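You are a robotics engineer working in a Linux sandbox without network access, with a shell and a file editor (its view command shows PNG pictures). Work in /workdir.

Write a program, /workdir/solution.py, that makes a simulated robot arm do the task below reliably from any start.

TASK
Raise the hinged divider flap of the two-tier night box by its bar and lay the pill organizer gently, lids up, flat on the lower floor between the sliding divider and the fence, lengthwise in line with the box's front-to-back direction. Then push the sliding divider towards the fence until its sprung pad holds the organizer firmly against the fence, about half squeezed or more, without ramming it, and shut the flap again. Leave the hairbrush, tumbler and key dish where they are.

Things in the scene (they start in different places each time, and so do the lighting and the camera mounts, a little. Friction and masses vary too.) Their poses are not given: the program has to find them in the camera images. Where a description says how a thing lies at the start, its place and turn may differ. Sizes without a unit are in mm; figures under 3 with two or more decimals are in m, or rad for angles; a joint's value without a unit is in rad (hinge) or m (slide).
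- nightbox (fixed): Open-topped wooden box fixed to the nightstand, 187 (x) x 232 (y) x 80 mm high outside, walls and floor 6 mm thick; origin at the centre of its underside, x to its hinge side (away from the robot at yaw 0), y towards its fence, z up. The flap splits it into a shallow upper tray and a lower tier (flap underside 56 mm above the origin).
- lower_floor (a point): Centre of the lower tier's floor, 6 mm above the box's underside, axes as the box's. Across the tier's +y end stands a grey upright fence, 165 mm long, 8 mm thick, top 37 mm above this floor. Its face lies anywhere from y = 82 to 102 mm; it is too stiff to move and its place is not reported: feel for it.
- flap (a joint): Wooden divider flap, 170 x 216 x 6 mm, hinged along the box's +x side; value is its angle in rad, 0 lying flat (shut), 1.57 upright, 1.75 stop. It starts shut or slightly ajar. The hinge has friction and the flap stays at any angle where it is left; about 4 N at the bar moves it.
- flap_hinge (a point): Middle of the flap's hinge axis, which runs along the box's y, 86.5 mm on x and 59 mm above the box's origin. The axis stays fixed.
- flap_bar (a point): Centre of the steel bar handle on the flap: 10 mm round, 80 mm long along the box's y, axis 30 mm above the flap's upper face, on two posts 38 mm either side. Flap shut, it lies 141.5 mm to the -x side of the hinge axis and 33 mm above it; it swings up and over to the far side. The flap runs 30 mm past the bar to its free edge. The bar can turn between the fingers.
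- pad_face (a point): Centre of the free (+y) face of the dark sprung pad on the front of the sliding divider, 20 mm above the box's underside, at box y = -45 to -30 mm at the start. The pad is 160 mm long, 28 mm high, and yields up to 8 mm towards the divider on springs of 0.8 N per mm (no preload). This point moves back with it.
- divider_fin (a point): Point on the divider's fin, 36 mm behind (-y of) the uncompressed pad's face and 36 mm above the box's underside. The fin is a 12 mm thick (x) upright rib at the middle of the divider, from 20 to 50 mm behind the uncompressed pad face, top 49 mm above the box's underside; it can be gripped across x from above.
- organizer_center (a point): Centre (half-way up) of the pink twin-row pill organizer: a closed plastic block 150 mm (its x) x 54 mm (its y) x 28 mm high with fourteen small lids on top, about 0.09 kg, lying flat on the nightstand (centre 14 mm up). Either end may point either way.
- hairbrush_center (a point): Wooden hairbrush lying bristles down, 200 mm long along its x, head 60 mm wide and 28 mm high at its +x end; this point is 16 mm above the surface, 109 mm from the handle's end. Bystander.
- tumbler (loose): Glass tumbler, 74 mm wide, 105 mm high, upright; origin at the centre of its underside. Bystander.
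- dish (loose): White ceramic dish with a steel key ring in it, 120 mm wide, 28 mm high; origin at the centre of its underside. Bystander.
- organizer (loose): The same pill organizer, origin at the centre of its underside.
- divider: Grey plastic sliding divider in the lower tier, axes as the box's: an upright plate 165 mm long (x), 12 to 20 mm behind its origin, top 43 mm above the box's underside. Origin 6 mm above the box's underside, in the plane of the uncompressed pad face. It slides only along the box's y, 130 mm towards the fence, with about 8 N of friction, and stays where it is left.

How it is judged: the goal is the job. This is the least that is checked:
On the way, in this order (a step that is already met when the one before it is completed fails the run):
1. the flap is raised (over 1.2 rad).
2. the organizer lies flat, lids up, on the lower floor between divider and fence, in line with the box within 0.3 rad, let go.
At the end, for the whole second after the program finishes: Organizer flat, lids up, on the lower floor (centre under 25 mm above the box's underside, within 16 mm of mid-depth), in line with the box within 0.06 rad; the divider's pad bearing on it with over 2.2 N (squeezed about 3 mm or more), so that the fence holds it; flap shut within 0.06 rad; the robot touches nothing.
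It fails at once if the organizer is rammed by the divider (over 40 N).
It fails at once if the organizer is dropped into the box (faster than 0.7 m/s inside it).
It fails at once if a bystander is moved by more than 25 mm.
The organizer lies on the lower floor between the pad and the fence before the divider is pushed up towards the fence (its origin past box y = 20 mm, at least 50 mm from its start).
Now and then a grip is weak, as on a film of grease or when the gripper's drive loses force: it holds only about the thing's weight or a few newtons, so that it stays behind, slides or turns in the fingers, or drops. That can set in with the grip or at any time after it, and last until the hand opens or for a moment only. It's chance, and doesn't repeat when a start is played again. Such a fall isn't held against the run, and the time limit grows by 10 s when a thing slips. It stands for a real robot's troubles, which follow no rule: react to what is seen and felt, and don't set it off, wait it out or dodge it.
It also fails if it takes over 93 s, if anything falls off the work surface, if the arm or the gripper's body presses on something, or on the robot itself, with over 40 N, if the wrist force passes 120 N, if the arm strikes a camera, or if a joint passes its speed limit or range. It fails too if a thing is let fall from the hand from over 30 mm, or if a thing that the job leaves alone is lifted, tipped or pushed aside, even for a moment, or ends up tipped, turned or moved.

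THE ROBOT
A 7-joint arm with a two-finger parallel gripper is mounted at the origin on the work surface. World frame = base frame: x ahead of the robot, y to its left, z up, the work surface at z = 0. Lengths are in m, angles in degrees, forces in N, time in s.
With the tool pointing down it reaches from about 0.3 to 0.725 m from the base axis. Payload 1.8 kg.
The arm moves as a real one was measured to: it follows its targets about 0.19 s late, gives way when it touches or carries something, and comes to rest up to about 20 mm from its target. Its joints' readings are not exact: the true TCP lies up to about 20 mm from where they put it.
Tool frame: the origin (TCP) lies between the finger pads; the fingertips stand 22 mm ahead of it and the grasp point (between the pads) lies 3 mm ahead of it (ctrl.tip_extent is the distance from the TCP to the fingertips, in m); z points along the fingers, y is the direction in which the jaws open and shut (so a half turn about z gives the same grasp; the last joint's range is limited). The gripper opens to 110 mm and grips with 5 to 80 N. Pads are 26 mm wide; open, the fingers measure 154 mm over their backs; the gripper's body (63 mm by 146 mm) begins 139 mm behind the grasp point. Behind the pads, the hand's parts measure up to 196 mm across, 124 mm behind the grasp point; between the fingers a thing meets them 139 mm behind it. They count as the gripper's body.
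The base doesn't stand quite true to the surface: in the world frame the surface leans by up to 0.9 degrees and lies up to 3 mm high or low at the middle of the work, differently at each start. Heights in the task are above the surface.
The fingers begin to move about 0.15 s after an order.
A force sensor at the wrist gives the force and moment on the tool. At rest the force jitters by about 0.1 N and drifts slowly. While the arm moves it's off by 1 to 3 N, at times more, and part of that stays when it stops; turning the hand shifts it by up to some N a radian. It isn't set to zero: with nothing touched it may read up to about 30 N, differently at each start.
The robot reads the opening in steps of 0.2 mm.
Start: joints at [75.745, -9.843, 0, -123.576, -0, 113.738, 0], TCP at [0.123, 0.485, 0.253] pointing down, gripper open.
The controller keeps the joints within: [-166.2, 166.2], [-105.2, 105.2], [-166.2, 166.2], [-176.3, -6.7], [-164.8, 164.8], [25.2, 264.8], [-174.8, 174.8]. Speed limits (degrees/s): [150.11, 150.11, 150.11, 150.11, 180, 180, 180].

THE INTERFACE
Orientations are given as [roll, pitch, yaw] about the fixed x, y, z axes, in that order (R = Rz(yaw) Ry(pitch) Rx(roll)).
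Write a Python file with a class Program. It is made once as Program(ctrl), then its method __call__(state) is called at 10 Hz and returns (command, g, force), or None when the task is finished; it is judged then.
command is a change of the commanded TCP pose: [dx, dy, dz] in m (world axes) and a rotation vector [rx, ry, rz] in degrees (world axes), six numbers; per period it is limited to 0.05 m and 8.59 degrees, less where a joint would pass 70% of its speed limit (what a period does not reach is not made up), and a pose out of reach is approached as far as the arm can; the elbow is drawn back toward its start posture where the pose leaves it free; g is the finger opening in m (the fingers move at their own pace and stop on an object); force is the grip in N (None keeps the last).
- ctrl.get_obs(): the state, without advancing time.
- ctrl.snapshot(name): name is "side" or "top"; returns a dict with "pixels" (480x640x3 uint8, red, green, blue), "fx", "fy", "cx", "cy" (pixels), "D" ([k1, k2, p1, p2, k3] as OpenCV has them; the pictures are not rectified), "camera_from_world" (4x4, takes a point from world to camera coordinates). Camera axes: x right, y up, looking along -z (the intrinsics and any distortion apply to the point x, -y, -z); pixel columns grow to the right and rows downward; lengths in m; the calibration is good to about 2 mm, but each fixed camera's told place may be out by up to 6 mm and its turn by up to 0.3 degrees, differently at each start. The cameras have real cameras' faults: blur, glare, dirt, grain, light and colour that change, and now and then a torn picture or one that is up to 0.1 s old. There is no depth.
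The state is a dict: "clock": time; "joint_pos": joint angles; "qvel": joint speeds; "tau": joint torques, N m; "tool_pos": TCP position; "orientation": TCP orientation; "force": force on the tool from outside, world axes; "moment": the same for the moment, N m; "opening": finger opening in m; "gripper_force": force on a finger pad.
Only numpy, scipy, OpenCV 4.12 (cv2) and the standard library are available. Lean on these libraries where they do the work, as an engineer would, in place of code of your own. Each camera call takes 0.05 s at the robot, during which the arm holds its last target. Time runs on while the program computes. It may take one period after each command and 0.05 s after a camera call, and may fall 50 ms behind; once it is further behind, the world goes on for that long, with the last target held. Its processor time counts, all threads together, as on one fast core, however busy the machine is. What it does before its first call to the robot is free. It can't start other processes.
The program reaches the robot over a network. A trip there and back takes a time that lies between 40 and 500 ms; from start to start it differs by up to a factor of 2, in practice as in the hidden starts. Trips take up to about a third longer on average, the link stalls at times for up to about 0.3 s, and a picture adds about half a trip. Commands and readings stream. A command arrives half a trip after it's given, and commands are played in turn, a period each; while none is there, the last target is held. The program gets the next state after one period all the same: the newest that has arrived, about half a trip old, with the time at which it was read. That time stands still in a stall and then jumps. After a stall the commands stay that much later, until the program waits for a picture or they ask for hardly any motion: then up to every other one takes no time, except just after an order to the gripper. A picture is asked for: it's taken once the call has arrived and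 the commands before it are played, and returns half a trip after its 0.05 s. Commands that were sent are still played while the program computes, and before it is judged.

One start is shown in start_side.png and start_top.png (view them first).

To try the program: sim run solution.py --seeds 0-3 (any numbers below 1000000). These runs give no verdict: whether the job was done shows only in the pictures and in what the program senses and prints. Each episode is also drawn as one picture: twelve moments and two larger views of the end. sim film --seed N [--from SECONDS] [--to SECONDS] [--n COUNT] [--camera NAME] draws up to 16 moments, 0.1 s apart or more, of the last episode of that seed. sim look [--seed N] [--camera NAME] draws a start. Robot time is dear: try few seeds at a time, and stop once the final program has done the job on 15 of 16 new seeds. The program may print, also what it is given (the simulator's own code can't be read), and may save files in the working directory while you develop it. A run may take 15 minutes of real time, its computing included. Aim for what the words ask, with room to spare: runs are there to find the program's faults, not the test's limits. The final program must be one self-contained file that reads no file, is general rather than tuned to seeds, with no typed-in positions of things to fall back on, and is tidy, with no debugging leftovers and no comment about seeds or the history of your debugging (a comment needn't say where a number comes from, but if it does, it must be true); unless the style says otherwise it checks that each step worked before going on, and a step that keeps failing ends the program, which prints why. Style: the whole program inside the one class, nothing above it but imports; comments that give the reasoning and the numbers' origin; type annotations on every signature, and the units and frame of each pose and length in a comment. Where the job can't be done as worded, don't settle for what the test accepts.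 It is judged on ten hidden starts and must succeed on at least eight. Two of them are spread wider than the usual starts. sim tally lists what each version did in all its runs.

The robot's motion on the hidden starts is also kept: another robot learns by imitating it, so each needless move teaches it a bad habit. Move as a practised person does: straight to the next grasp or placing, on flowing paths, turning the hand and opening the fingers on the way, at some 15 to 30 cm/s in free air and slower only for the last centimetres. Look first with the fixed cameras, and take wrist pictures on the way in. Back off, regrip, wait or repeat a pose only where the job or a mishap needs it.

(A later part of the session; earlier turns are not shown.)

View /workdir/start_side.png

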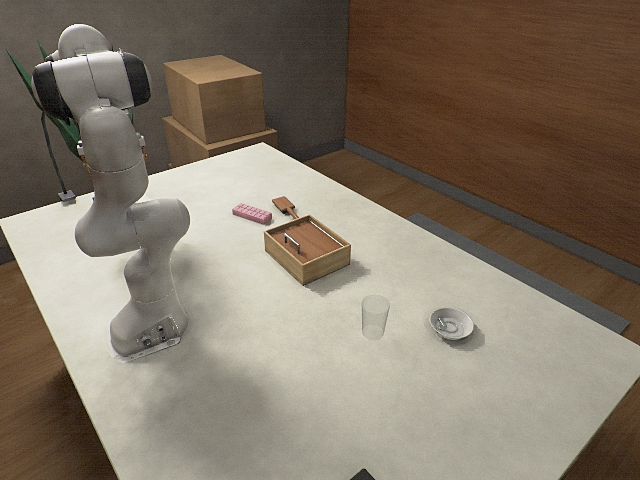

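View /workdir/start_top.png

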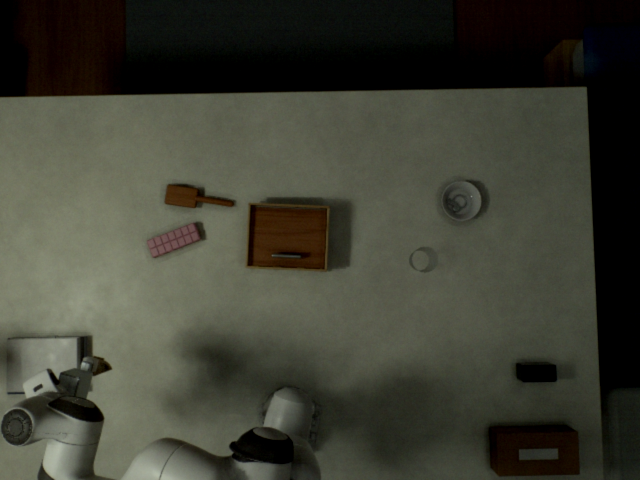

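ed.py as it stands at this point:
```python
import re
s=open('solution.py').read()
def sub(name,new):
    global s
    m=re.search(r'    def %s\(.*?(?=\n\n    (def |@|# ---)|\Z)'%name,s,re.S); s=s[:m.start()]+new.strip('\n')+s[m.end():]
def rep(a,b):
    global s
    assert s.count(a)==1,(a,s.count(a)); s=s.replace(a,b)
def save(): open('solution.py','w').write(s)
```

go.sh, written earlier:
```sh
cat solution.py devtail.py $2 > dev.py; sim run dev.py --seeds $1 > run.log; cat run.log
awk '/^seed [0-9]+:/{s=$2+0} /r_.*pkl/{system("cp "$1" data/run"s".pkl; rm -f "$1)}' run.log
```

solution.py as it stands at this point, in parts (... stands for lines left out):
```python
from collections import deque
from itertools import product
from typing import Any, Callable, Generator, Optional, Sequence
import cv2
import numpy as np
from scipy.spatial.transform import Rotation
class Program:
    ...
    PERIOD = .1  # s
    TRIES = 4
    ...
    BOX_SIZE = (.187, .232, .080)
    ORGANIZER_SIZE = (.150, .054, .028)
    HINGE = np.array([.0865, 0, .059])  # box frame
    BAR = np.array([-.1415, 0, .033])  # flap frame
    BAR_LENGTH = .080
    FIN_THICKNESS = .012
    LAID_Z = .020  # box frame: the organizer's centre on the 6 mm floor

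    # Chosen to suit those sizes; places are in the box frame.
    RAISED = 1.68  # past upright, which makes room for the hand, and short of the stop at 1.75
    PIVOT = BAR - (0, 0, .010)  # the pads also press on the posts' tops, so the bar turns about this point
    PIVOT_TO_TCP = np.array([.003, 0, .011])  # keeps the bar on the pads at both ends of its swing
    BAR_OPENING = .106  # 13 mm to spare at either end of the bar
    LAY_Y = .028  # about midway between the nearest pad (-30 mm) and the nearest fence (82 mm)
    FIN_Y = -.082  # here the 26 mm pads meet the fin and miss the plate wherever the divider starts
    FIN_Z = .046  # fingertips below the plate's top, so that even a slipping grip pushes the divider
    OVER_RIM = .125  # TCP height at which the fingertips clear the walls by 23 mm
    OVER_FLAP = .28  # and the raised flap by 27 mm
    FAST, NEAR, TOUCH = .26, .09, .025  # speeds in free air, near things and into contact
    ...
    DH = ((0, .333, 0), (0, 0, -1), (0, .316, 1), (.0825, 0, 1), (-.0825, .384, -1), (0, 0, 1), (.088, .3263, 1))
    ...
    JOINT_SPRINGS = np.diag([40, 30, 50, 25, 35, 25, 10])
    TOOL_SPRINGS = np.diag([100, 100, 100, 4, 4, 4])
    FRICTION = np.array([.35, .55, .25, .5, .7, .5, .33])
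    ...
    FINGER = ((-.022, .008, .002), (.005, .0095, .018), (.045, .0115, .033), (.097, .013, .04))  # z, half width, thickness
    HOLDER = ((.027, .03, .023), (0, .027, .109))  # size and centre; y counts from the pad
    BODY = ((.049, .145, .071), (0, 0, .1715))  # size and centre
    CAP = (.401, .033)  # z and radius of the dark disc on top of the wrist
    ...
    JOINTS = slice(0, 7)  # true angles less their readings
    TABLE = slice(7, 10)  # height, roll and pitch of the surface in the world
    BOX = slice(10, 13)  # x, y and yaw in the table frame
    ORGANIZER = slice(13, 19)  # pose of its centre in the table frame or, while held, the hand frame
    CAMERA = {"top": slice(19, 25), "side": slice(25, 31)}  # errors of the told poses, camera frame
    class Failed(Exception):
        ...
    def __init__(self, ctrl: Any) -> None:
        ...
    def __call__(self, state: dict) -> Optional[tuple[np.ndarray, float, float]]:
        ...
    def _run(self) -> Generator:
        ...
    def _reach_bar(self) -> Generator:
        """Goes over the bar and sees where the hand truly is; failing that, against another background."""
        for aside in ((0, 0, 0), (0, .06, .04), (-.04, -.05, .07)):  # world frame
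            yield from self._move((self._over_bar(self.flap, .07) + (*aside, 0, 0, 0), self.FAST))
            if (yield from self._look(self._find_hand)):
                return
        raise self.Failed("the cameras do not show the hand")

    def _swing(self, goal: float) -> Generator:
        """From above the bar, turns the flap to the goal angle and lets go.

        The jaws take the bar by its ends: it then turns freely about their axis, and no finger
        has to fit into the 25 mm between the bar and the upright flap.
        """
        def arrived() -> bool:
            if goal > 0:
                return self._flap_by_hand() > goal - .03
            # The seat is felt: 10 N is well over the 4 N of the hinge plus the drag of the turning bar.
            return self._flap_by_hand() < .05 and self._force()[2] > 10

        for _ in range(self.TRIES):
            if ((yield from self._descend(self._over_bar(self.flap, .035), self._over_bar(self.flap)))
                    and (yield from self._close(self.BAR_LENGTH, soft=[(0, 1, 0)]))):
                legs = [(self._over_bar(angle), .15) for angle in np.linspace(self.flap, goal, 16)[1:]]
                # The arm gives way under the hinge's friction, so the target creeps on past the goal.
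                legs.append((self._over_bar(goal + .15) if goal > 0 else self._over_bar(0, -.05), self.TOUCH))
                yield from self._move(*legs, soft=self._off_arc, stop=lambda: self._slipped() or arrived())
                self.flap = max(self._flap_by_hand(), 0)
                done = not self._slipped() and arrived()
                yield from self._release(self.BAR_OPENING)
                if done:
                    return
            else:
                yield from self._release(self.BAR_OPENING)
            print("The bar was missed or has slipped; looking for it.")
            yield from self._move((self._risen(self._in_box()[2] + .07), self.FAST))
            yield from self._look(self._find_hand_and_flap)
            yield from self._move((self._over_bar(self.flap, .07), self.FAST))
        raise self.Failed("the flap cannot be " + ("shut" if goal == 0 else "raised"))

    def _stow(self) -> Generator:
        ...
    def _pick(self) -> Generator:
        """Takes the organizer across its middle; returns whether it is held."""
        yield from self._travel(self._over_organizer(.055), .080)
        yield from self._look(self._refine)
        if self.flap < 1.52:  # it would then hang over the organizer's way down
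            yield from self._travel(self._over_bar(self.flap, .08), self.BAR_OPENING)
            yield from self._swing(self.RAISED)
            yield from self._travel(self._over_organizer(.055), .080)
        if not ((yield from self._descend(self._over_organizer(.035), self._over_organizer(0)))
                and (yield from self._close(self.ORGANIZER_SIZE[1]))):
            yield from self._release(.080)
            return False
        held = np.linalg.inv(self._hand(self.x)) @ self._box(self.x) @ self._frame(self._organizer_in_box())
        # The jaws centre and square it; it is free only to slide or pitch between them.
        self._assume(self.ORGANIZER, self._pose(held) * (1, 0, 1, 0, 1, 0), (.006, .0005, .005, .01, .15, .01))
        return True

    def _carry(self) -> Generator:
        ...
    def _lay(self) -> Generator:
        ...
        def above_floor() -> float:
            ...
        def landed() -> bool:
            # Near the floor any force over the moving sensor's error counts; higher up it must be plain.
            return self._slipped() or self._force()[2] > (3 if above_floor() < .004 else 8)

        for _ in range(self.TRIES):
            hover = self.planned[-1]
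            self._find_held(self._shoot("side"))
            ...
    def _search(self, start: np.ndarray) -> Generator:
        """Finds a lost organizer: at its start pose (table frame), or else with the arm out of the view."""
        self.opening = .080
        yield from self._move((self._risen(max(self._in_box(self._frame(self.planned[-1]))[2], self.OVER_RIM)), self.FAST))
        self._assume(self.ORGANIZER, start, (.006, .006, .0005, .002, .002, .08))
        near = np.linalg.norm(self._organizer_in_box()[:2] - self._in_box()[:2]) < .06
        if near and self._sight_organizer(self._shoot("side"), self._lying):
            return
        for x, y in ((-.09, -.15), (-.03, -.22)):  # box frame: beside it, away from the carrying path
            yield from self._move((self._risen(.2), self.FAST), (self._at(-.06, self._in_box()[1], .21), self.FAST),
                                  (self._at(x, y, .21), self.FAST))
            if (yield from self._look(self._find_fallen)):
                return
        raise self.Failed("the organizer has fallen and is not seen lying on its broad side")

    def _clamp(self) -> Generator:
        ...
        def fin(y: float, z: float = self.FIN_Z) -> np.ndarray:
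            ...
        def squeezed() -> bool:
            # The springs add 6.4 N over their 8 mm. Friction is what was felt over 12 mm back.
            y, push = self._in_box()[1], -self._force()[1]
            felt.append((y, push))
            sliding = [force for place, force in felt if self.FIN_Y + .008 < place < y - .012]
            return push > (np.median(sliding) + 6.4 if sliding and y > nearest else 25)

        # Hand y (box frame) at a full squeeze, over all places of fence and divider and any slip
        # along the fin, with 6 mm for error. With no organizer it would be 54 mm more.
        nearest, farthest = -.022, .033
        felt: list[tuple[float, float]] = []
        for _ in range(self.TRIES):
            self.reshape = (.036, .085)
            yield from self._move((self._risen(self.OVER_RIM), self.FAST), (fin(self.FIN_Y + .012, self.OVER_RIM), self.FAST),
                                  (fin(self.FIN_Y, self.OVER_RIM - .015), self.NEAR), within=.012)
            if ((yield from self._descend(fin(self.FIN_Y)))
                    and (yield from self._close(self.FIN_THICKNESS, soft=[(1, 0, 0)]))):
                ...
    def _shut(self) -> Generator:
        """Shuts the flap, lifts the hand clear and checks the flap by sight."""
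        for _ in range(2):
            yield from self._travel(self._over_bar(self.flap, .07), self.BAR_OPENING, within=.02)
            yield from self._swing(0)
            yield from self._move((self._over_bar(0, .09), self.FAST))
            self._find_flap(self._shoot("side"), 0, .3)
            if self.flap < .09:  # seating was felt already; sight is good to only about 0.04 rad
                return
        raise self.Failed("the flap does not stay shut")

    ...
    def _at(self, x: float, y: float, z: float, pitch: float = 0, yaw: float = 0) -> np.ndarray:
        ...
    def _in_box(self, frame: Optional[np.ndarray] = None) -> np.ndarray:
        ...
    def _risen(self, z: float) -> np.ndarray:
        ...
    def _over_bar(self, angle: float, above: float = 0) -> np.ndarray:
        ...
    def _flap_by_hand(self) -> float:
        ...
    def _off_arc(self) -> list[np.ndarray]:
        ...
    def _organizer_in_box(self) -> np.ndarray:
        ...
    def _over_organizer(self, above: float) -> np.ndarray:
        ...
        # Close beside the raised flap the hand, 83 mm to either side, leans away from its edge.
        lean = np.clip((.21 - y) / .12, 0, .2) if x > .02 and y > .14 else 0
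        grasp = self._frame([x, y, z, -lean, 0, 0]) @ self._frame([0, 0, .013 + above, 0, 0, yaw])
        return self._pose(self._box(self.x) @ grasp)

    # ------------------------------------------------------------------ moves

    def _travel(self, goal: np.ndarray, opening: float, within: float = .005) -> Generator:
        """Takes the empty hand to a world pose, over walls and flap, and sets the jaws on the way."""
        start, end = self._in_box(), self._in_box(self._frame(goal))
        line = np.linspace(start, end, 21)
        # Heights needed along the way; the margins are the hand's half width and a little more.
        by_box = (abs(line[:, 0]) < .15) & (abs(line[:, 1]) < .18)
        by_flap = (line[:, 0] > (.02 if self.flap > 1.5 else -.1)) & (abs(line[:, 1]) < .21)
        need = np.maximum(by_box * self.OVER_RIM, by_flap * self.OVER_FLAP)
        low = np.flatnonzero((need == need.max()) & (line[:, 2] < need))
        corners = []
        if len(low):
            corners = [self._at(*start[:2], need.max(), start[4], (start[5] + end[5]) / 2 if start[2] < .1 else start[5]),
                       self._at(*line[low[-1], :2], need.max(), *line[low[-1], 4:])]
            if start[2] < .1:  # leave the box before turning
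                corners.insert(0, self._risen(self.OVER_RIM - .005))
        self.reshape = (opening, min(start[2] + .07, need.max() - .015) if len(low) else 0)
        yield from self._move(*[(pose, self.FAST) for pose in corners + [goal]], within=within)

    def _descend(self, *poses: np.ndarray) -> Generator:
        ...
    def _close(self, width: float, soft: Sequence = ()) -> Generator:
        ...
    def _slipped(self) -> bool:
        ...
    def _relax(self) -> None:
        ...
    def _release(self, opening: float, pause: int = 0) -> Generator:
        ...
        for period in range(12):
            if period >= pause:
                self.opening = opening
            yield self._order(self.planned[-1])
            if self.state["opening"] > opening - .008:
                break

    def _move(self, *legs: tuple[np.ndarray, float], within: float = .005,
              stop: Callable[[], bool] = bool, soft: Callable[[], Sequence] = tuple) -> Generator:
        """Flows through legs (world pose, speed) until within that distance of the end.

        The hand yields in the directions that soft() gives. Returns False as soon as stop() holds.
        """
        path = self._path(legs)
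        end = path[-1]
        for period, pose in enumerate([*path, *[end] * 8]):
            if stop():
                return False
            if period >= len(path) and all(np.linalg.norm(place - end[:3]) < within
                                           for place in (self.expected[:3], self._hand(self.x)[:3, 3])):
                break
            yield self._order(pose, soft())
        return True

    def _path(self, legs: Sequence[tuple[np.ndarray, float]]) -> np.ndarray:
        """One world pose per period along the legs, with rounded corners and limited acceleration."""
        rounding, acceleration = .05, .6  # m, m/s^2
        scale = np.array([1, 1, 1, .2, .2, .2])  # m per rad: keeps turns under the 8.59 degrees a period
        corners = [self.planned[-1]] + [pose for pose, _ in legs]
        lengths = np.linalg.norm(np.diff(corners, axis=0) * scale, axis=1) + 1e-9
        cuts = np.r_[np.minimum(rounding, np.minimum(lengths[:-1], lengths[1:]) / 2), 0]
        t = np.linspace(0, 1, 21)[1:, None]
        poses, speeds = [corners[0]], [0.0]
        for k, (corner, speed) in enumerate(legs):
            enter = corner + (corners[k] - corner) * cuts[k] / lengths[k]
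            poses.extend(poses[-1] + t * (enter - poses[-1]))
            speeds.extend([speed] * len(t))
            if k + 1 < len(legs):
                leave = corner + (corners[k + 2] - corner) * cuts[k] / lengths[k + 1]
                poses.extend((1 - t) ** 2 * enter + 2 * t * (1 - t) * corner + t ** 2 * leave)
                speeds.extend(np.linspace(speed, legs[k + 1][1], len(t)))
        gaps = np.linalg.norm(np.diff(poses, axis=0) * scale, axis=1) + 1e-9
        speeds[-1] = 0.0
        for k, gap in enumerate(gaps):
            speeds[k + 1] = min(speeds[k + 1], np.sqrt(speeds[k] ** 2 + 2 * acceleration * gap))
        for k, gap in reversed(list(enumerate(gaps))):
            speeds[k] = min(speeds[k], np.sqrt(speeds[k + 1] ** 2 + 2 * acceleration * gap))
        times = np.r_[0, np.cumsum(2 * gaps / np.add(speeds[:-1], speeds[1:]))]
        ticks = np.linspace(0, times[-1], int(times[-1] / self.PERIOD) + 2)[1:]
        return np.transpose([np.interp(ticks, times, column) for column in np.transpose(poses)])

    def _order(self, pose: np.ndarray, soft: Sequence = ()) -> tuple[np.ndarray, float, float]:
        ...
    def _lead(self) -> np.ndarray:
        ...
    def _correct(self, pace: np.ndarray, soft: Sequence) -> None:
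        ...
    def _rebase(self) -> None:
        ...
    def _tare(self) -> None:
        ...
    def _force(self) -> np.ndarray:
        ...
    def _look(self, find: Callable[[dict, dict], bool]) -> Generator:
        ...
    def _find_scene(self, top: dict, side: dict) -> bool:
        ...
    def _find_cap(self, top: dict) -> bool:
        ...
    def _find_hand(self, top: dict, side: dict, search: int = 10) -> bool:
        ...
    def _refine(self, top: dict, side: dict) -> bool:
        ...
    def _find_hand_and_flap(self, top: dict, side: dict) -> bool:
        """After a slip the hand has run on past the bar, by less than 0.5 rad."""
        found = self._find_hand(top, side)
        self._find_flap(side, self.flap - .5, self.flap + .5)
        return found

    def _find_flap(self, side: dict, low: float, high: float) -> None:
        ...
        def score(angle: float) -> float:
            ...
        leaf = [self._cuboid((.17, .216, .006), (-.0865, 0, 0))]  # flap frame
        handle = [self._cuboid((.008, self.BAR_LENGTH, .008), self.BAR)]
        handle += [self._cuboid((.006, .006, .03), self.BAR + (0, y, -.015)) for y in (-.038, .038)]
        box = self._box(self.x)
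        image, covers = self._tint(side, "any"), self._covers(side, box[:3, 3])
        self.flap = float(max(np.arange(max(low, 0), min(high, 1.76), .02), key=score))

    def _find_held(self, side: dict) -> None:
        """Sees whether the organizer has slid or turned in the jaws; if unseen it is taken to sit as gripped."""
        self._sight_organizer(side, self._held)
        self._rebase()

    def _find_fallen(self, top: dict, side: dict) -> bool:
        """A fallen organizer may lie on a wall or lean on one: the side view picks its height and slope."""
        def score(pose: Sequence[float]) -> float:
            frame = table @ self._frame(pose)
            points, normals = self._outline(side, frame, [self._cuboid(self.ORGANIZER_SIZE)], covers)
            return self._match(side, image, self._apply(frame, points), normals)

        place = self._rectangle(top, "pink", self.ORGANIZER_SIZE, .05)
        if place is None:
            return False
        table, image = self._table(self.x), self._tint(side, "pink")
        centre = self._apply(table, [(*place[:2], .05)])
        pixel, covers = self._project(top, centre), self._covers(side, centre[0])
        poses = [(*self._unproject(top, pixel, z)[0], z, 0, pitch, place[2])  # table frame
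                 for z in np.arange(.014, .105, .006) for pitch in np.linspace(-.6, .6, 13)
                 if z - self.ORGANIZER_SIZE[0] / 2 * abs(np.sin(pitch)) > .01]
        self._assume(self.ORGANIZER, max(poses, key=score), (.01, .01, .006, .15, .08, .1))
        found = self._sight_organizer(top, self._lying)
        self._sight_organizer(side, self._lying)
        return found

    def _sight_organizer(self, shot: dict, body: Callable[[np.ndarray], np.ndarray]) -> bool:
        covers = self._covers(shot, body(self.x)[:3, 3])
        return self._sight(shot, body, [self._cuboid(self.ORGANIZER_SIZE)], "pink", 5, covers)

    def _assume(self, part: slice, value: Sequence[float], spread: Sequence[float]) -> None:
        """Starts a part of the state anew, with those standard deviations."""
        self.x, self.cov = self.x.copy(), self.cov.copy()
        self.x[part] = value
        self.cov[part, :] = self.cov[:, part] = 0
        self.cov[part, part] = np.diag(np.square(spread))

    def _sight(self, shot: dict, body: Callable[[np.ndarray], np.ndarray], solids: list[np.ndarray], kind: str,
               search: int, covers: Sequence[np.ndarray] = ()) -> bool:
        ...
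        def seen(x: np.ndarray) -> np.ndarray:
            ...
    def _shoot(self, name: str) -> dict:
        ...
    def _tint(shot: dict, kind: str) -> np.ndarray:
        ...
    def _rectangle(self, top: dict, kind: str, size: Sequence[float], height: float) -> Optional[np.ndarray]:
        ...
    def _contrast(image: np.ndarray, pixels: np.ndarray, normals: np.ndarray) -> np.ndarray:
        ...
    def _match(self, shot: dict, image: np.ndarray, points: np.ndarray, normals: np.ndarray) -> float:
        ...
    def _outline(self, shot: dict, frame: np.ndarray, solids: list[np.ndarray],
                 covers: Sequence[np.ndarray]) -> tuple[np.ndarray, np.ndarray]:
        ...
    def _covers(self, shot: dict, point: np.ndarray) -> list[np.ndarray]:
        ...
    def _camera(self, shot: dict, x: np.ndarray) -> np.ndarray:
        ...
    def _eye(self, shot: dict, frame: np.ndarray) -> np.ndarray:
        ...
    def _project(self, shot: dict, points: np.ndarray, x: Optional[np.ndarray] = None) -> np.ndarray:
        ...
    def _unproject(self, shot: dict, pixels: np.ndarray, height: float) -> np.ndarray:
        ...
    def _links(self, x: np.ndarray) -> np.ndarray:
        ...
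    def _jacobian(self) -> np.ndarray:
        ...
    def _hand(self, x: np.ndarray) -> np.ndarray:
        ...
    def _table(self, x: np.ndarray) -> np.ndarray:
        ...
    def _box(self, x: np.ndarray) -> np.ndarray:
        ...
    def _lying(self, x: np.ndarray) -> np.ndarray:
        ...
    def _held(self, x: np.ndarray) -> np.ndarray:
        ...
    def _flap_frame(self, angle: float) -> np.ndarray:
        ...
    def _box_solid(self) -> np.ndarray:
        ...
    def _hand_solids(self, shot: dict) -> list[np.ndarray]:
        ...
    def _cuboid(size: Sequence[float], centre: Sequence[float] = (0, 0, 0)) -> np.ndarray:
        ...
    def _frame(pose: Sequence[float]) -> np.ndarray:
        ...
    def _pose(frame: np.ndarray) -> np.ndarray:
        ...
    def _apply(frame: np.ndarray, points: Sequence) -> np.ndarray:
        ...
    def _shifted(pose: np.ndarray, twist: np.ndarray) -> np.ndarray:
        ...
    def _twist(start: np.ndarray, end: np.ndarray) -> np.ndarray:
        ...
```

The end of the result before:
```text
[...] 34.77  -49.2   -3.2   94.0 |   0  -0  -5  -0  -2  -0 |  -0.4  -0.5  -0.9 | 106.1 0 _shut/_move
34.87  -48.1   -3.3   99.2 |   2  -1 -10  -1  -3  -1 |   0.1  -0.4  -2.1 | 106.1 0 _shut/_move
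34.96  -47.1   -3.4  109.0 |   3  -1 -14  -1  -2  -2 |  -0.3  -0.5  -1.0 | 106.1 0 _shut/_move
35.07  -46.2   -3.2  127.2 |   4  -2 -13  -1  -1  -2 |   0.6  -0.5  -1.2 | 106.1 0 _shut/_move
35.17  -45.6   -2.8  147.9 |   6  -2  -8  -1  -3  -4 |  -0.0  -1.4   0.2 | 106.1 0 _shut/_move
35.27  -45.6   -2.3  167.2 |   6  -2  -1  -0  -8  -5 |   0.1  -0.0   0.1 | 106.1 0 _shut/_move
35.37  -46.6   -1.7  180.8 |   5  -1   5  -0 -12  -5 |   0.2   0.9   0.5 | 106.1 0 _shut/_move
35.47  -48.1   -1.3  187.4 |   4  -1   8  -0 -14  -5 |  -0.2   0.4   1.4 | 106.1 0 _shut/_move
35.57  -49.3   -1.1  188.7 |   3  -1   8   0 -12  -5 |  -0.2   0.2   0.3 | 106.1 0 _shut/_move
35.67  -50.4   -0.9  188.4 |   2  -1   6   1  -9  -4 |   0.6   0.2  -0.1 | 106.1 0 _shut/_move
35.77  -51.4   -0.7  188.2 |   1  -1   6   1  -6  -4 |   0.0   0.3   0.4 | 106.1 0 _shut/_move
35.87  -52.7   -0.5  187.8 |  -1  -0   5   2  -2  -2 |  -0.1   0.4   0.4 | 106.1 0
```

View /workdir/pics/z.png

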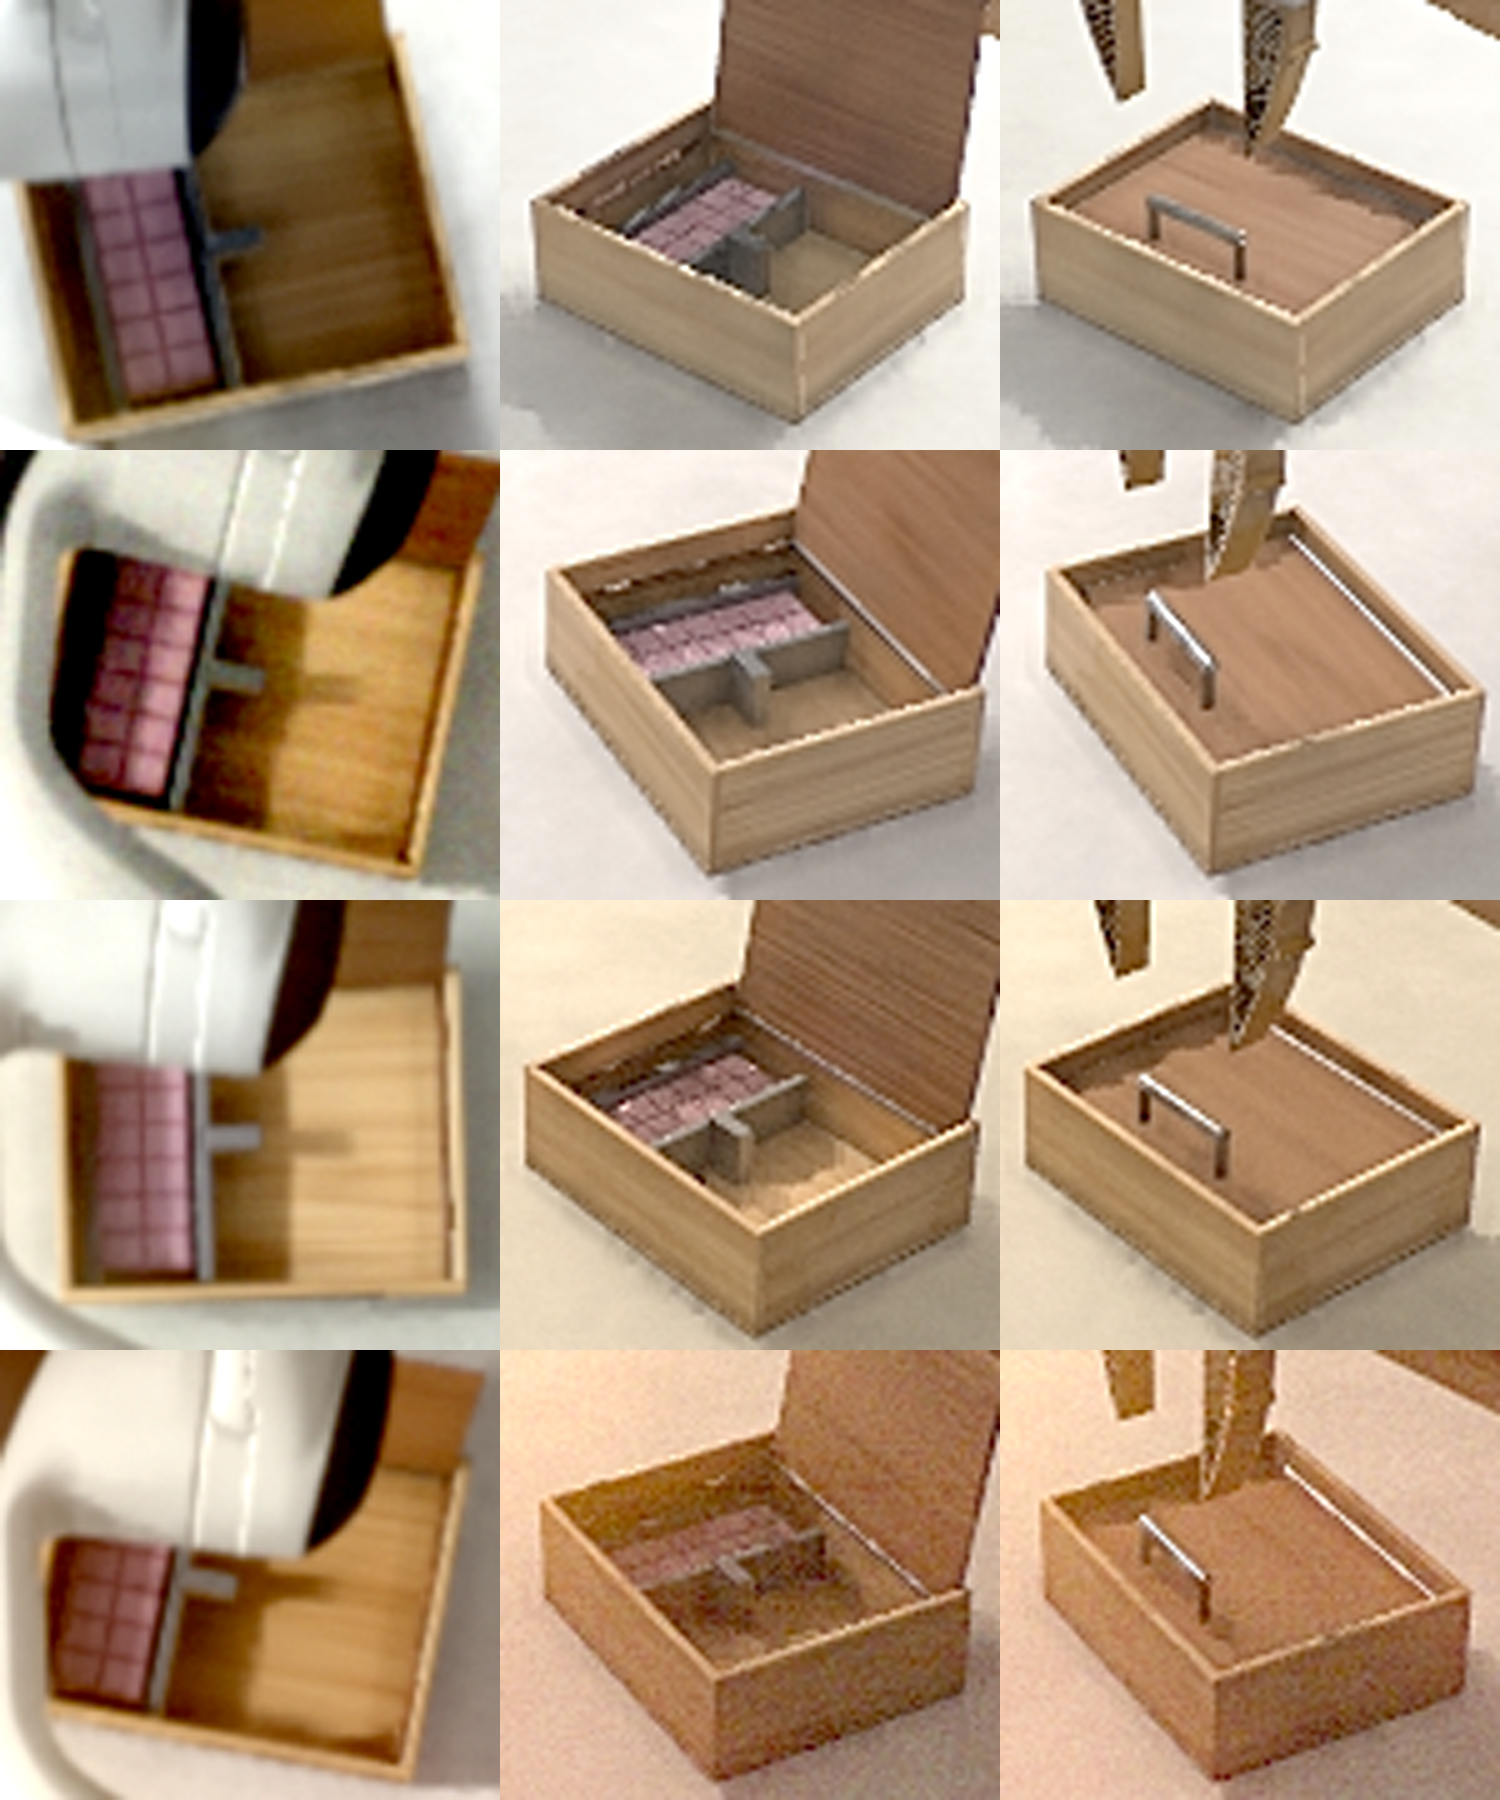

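```bash
cd /workdir; python3 - <<'E'
from ed import *
rep("RAISED = 1.68","RAISED = 1.64")
rep('''    def _swing(self, goal: float) -> Generator:
        """From above the bar, turns the flap to the goal angle and lets go.
''','''    def _swing(self, goal: float, route: Sequence[tuple[np.ndarray, float]] = ()) -> Generator:
        """Follows the route to above the bar, turns the flap to the goal angle and lets go.
''')
rep("self._descend(self._over_bar(self.flap, .035), self._over_bar(self.flap))","self._descend(route, self._over_bar(self.flap, .035), self._over_bar(self.flap))")
rep("np.linspace(self.flap, goal, 16)[1:]]","np.linspace(self.flap, max(goal, min(self.flap, .06)), 16)[1:]]")
rep('''            yield from self._move((self._risen(self._in_box()[2] + .07), self.FAST))
            yield from self._look(self._find_hand_and_flap)
            yield from self._move((self._over_bar(self.flap, .07), self.FAST))
''','''            yield from self._move((self._risen(self._in_box()[2] + .07), self.FAST), within=.01)
            yield from self._look(self._find_hand_and_flap)
            route = [(self._over_bar(self.flap, .07), self.FAST)]
''')
rep("self.flap - .5, self.flap + .5","0, np.pi");rep('''        """After a slip the hand has run on past the bar, by less than 0.5 rad."""
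''','')
rep('''        yield from self._travel(self._over_organizer(.055), .080)
        yield from self._look(self._refine)''','''        yield from self._move(*self._route(self._over_organizer(.055), self.PICK_OPENING))
        yield from self._look(self._refine)
        route = []''')
rep('''            yield from self._travel(self._over_bar(self.flap, .08), self.BAR_OPENING)
            yield from self._swing(self.RAISED)
            yield from self._travel(self._over_organizer(.055), .080)
''','''            yield from self._swing(self.RAISED, self._route(self._over_bar(self.flap, .07), self.BAR_OPENING))
            route = self._route(self._over_organizer(.055), self.PICK_OPENING)
''')
rep("self._descend(self._over_organizer(.035)","self._descend(route, self._over_organizer(.035)")
rep("self._release(.080)","self._release(self.PICK_OPENING)");rep("self.opening = .080","self.opening = self.PICK_OPENING")
rep('''    LAY_Y = ''','''    PICK_OPENING = .080  # and on either side of the organizer; wider would risk its neighbours
    LAY_Y = ''')
rep('''            yield from self._move((self._risen(self.OVER_RIM), self.FAST), (fin(self.FIN_Y + .012, self.OVER_RIM), self.FAST),
                                  (fin(self.FIN_Y, self.OVER_RIM - .015), self.NEAR), within=.012)
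            if ((yield from self._descend(fin(self.FIN_Y)))
''','''            route = [(self._risen(self.OVER_RIM), self.FAST), (fin(self.FIN_Y + .012, self.OVER_RIM), self.FAST)]
            if ((yield from self._descend(route, fin(self.FIN_Y, self.OVER_RIM - .025), fin(self.FIN_Y)))
''')
rep('''            yield from self._travel(self._over_bar(self.flap, .07), self.BAR_OPENING, within=.02)
            yield from self._swing(0)
            yield from self._move((self._over_bar(0, .09), self.FAST))
''','''            yield from self._swing(0, self._route(self._over_bar(self.flap, .07), self.BAR_OPENING))
            yield from self._move((self._over_bar(0, .08), self.FAST), within=.015)
''')
rep('''    def _travel(self, goal: np.ndarray, opening: float, within: float = .005) -> Generator:
        """Takes the empty hand to a world pose, over walls and flap, and sets the jaws on the way."""''','''    def _route(self, goal: np.ndarray, opening: float) -> list[tuple[np.ndarray, float]]:
        """Legs that take the empty hand over walls and flap to a world pose; the jaws get that opening on the way."""''')
rep("        yield from self._move(*[(pose, self.FAST) for pose in corners + [goal]], within=within)","""            if low[-1] == len(line) - 1:  # the goal lies just under the last corner
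                goal = corners.pop()
        return [(pose, self.FAST) for pose in corners + [goal]]""".replace("if low[-1] == len(line) - 1:","if np.linalg.norm(corners[-1][:3] - goal[:3]) < .02:").replace("the goal lies just under the last corner","so short a last leg would be a jerk"))
sub('_descend','''
    def _descend(self, route: Sequence[tuple[np.ndarray, float]], *poses: np.ndarray) -> Generator:
        """Flows along the route and slowly down through world poses; returns False if the fingers land on something."""
        def landed() -> bool:
            if np.linalg.norm(self.expected[:3] - poses[-1][:3]) > .06:
                self._tare()  # still clear of things, and turning the hand shifts the sensor's zero
            return self._force()[2] > 7

        self._tare()
        return (yield from self._move(*route, *[(pose, self.NEAR) for pose in poses], within=.004, stop=landed))
''')
rep("within: float = .005,","within: float = .007,")
rep('''        speeds[-1] = 0.0
''','''        # Easing in over the last centimetres keeps the soft arm from overshooting.
        speeds = np.minimum(speeds, np.r_[.02 + 4 * np.cumsum(gaps[::-1])[::-1], 0])
''')
sub('_find_held','''
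    def _find_held(self, side: dict) -> None:
        """Sees whether the organizer has slid or turned in the jaws; if unseen it is taken to sit as gripped."""
        if not self._sight_organizer(side, self._held):
            x, cov = self.x, self.cov
            poses = [x[self.ORGANIZER] + (along, 0, sunk, 0, pitch, 0)  # hand frame
                     for along, sunk, pitch in product((-.01, 0, .01), (0, -.006, -.012), np.linspace(-.6, .6, 13))]
            self._assume(self.ORGANIZER, self._likeliest(side, self._hand(x), poses), (.006, .0005, .005, .01, .08, .01))
            if not self._sight_organizer(side, self._held):
                self.x, self.cov = x, cov
        self._rebase()
''')
sub('_find_fallen','''
    def _find_fallen(self, top: dict, side: dict) -> bool:
        """A fallen organizer may lie on a wall or lean on one: the side view picks its height and slope."""
        middling = .05  # a height at which to look for it first
        place = self._rectangle(top, "pink", self.ORGANIZER_SIZE, middling)
        if place is None:
            return False
        table = self._table(self.x)
        pixel = self._project(top, self._apply(table, [(*place[:2], middling)]))
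        poses = [(*self._unproject(top, pixel, z)[0], z, 0, pitch, place[2])  # table frame
                 for z, pitch in product(np.arange(.014, .105, .006), np.linspace(-.6, .6, 13))
                 if z - self.ORGANIZER_SIZE[0] / 2 * abs(np.sin(pitch)) > .01]
        self._assume(self.ORGANIZER, self._likeliest(side, table, poses), (.01, .01, .006, .15, .08, .1))
        found = self._sight_organizer(top, self._lying)
        self._sight_organizer(side, self._lying)
        return found

    def _likeliest(self, side: dict, base: np.ndarray, poses: Sequence[Sequence[float]]) -> Sequence[float]:
        """Of poses of the organizer within a base frame, the one that best matches the picture."""
        def score(pose: Sequence[float]) -> float:
            frame = base @ self._frame(pose)
            points, normals = self._outline(side, frame, [self._cuboid(self.ORGANIZER_SIZE)], covers)
            return self._match(side, image, self._apply(frame, points), normals)

        image, covers = self._tint(side, "pink"), self._covers(side, self._apply(base, poses[0][:3]))
        return max(poses, key=score)
''')
save()
E
cat > t_f.py <<'E'
# injected slips; which ones depends on the start
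def fault(s,r):
    g=s.steps;nm=[]
    while g is not None: nm.append(g.__name__); g=g.gi_yieldfrom
    if not hasattr(s,'plan_'):
        key=int(abs(s.pics[0][1]['camera_from_world'][0][3])*1e8); s.plan_=list(PLANS[key]); s.left=0
    h=s._in_box()
    if s.left==0 and s.plan_ and nm[-1]=='_move' and nm[-2]==s.plan_[0][0] and s.plan_[0][1](h,nm):
        _,_,s.left,s.w=s.plan_.pop(0); print('  FAULT t=%.1f'%s.clock,(h*1e3).round())
    if s.left:
        s.left-=1
        if nm[-1]!='_move': s.left=0; return r
        return r[0],s.w,r[2]
    return r
Program.fault=fault
PLANS={
 8695935:[('_swing',lambda h,n:h[2]>.11,4,.088),('_carry',lambda h,n:True,5,.06),('_clamp',lambda h,n:True,60,.015),('_swing',lambda h,n:'_shut' in n,60,.086)],
 9947992:[('_swing',lambda h,n:h[0]>.03,4,.088),('_carry',lambda h,n:h[2]>.12,2,.06)],
 8474178:[('_carry',lambda h,n:h[1]<.07,2,.06)],
 4393154:[('_carry',lambda h,n:h[1]<.19,2,.06)],
}
E
bash go.sh 7-10 t_f.py | grep -v "t=0.2"
```

```text
seed 7: stopped at 0.00 s: the program stopped with an error, or used up its computing time (0.0 s)
  peaks (forces smoothed over 0.04 s; joint_speed as a share of its limit): {'wrist_N': 0.0, 'joint_speed': 0.0}
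  printed:
    Traceback (most recent call last):
      File "/workdir/dev.py", line 351
        if np.linalg.norm(corners[-1][:3] - goal[:3]) < .02:  # so short a last leg would be a jerk
    IndentationError: unexpected indent
seed 8: stopped at 0.00 s: the program stopped with an error, or used up its computing time (0.0 s)
  peaks (forces smoothed over 0.04 s; joint_speed as a share of its limit): {'wrist_N': 0.0, 'joint_speed': 0.0}
  printed:
    Traceback (most recent call last):
      File "/workdir/dev.py", line 351
        if np.linalg.norm(corners[-1][:3] - goal[:3]) < .02:  # so short a last leg would be a jerk
    IndentationError: unexpected indent
seed 9: stopped at 0.00 s: the program stopped with an error, or used up its computing time (0.0 s)
  peaks (forces smoothed over 0.04 s; joint_speed as a share of its limit): {'wrist_N': 0.0, 'joint_speed': 0.0}
  printed:
    Traceback (most recent call last):
      File "/workdir/dev.py", line 351
        if np.linalg.norm(corners[-1][:3] - goal[:3]) < .02:  # so short a last leg would be a jerk
    IndentationError: unexpected indent
seed 10: stopped at 0.00 s: the program stopped with an error, or used up its computing time (0.0 s)
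  peaks (forces smoothed over 0.04 s; joint_speed as a share of its limit): {'wrist_N': 0.0, 'joint_speed': 0.0}
  printed:
    Traceback (most recent call last):
      File "/workdir/dev.py", line 351
        if np.linalg.norm(corners[-1][:3] - goal[:3]) < .02:  # so short a last leg would be a jerk
    IndentationError: unexpected indent
4 run
```

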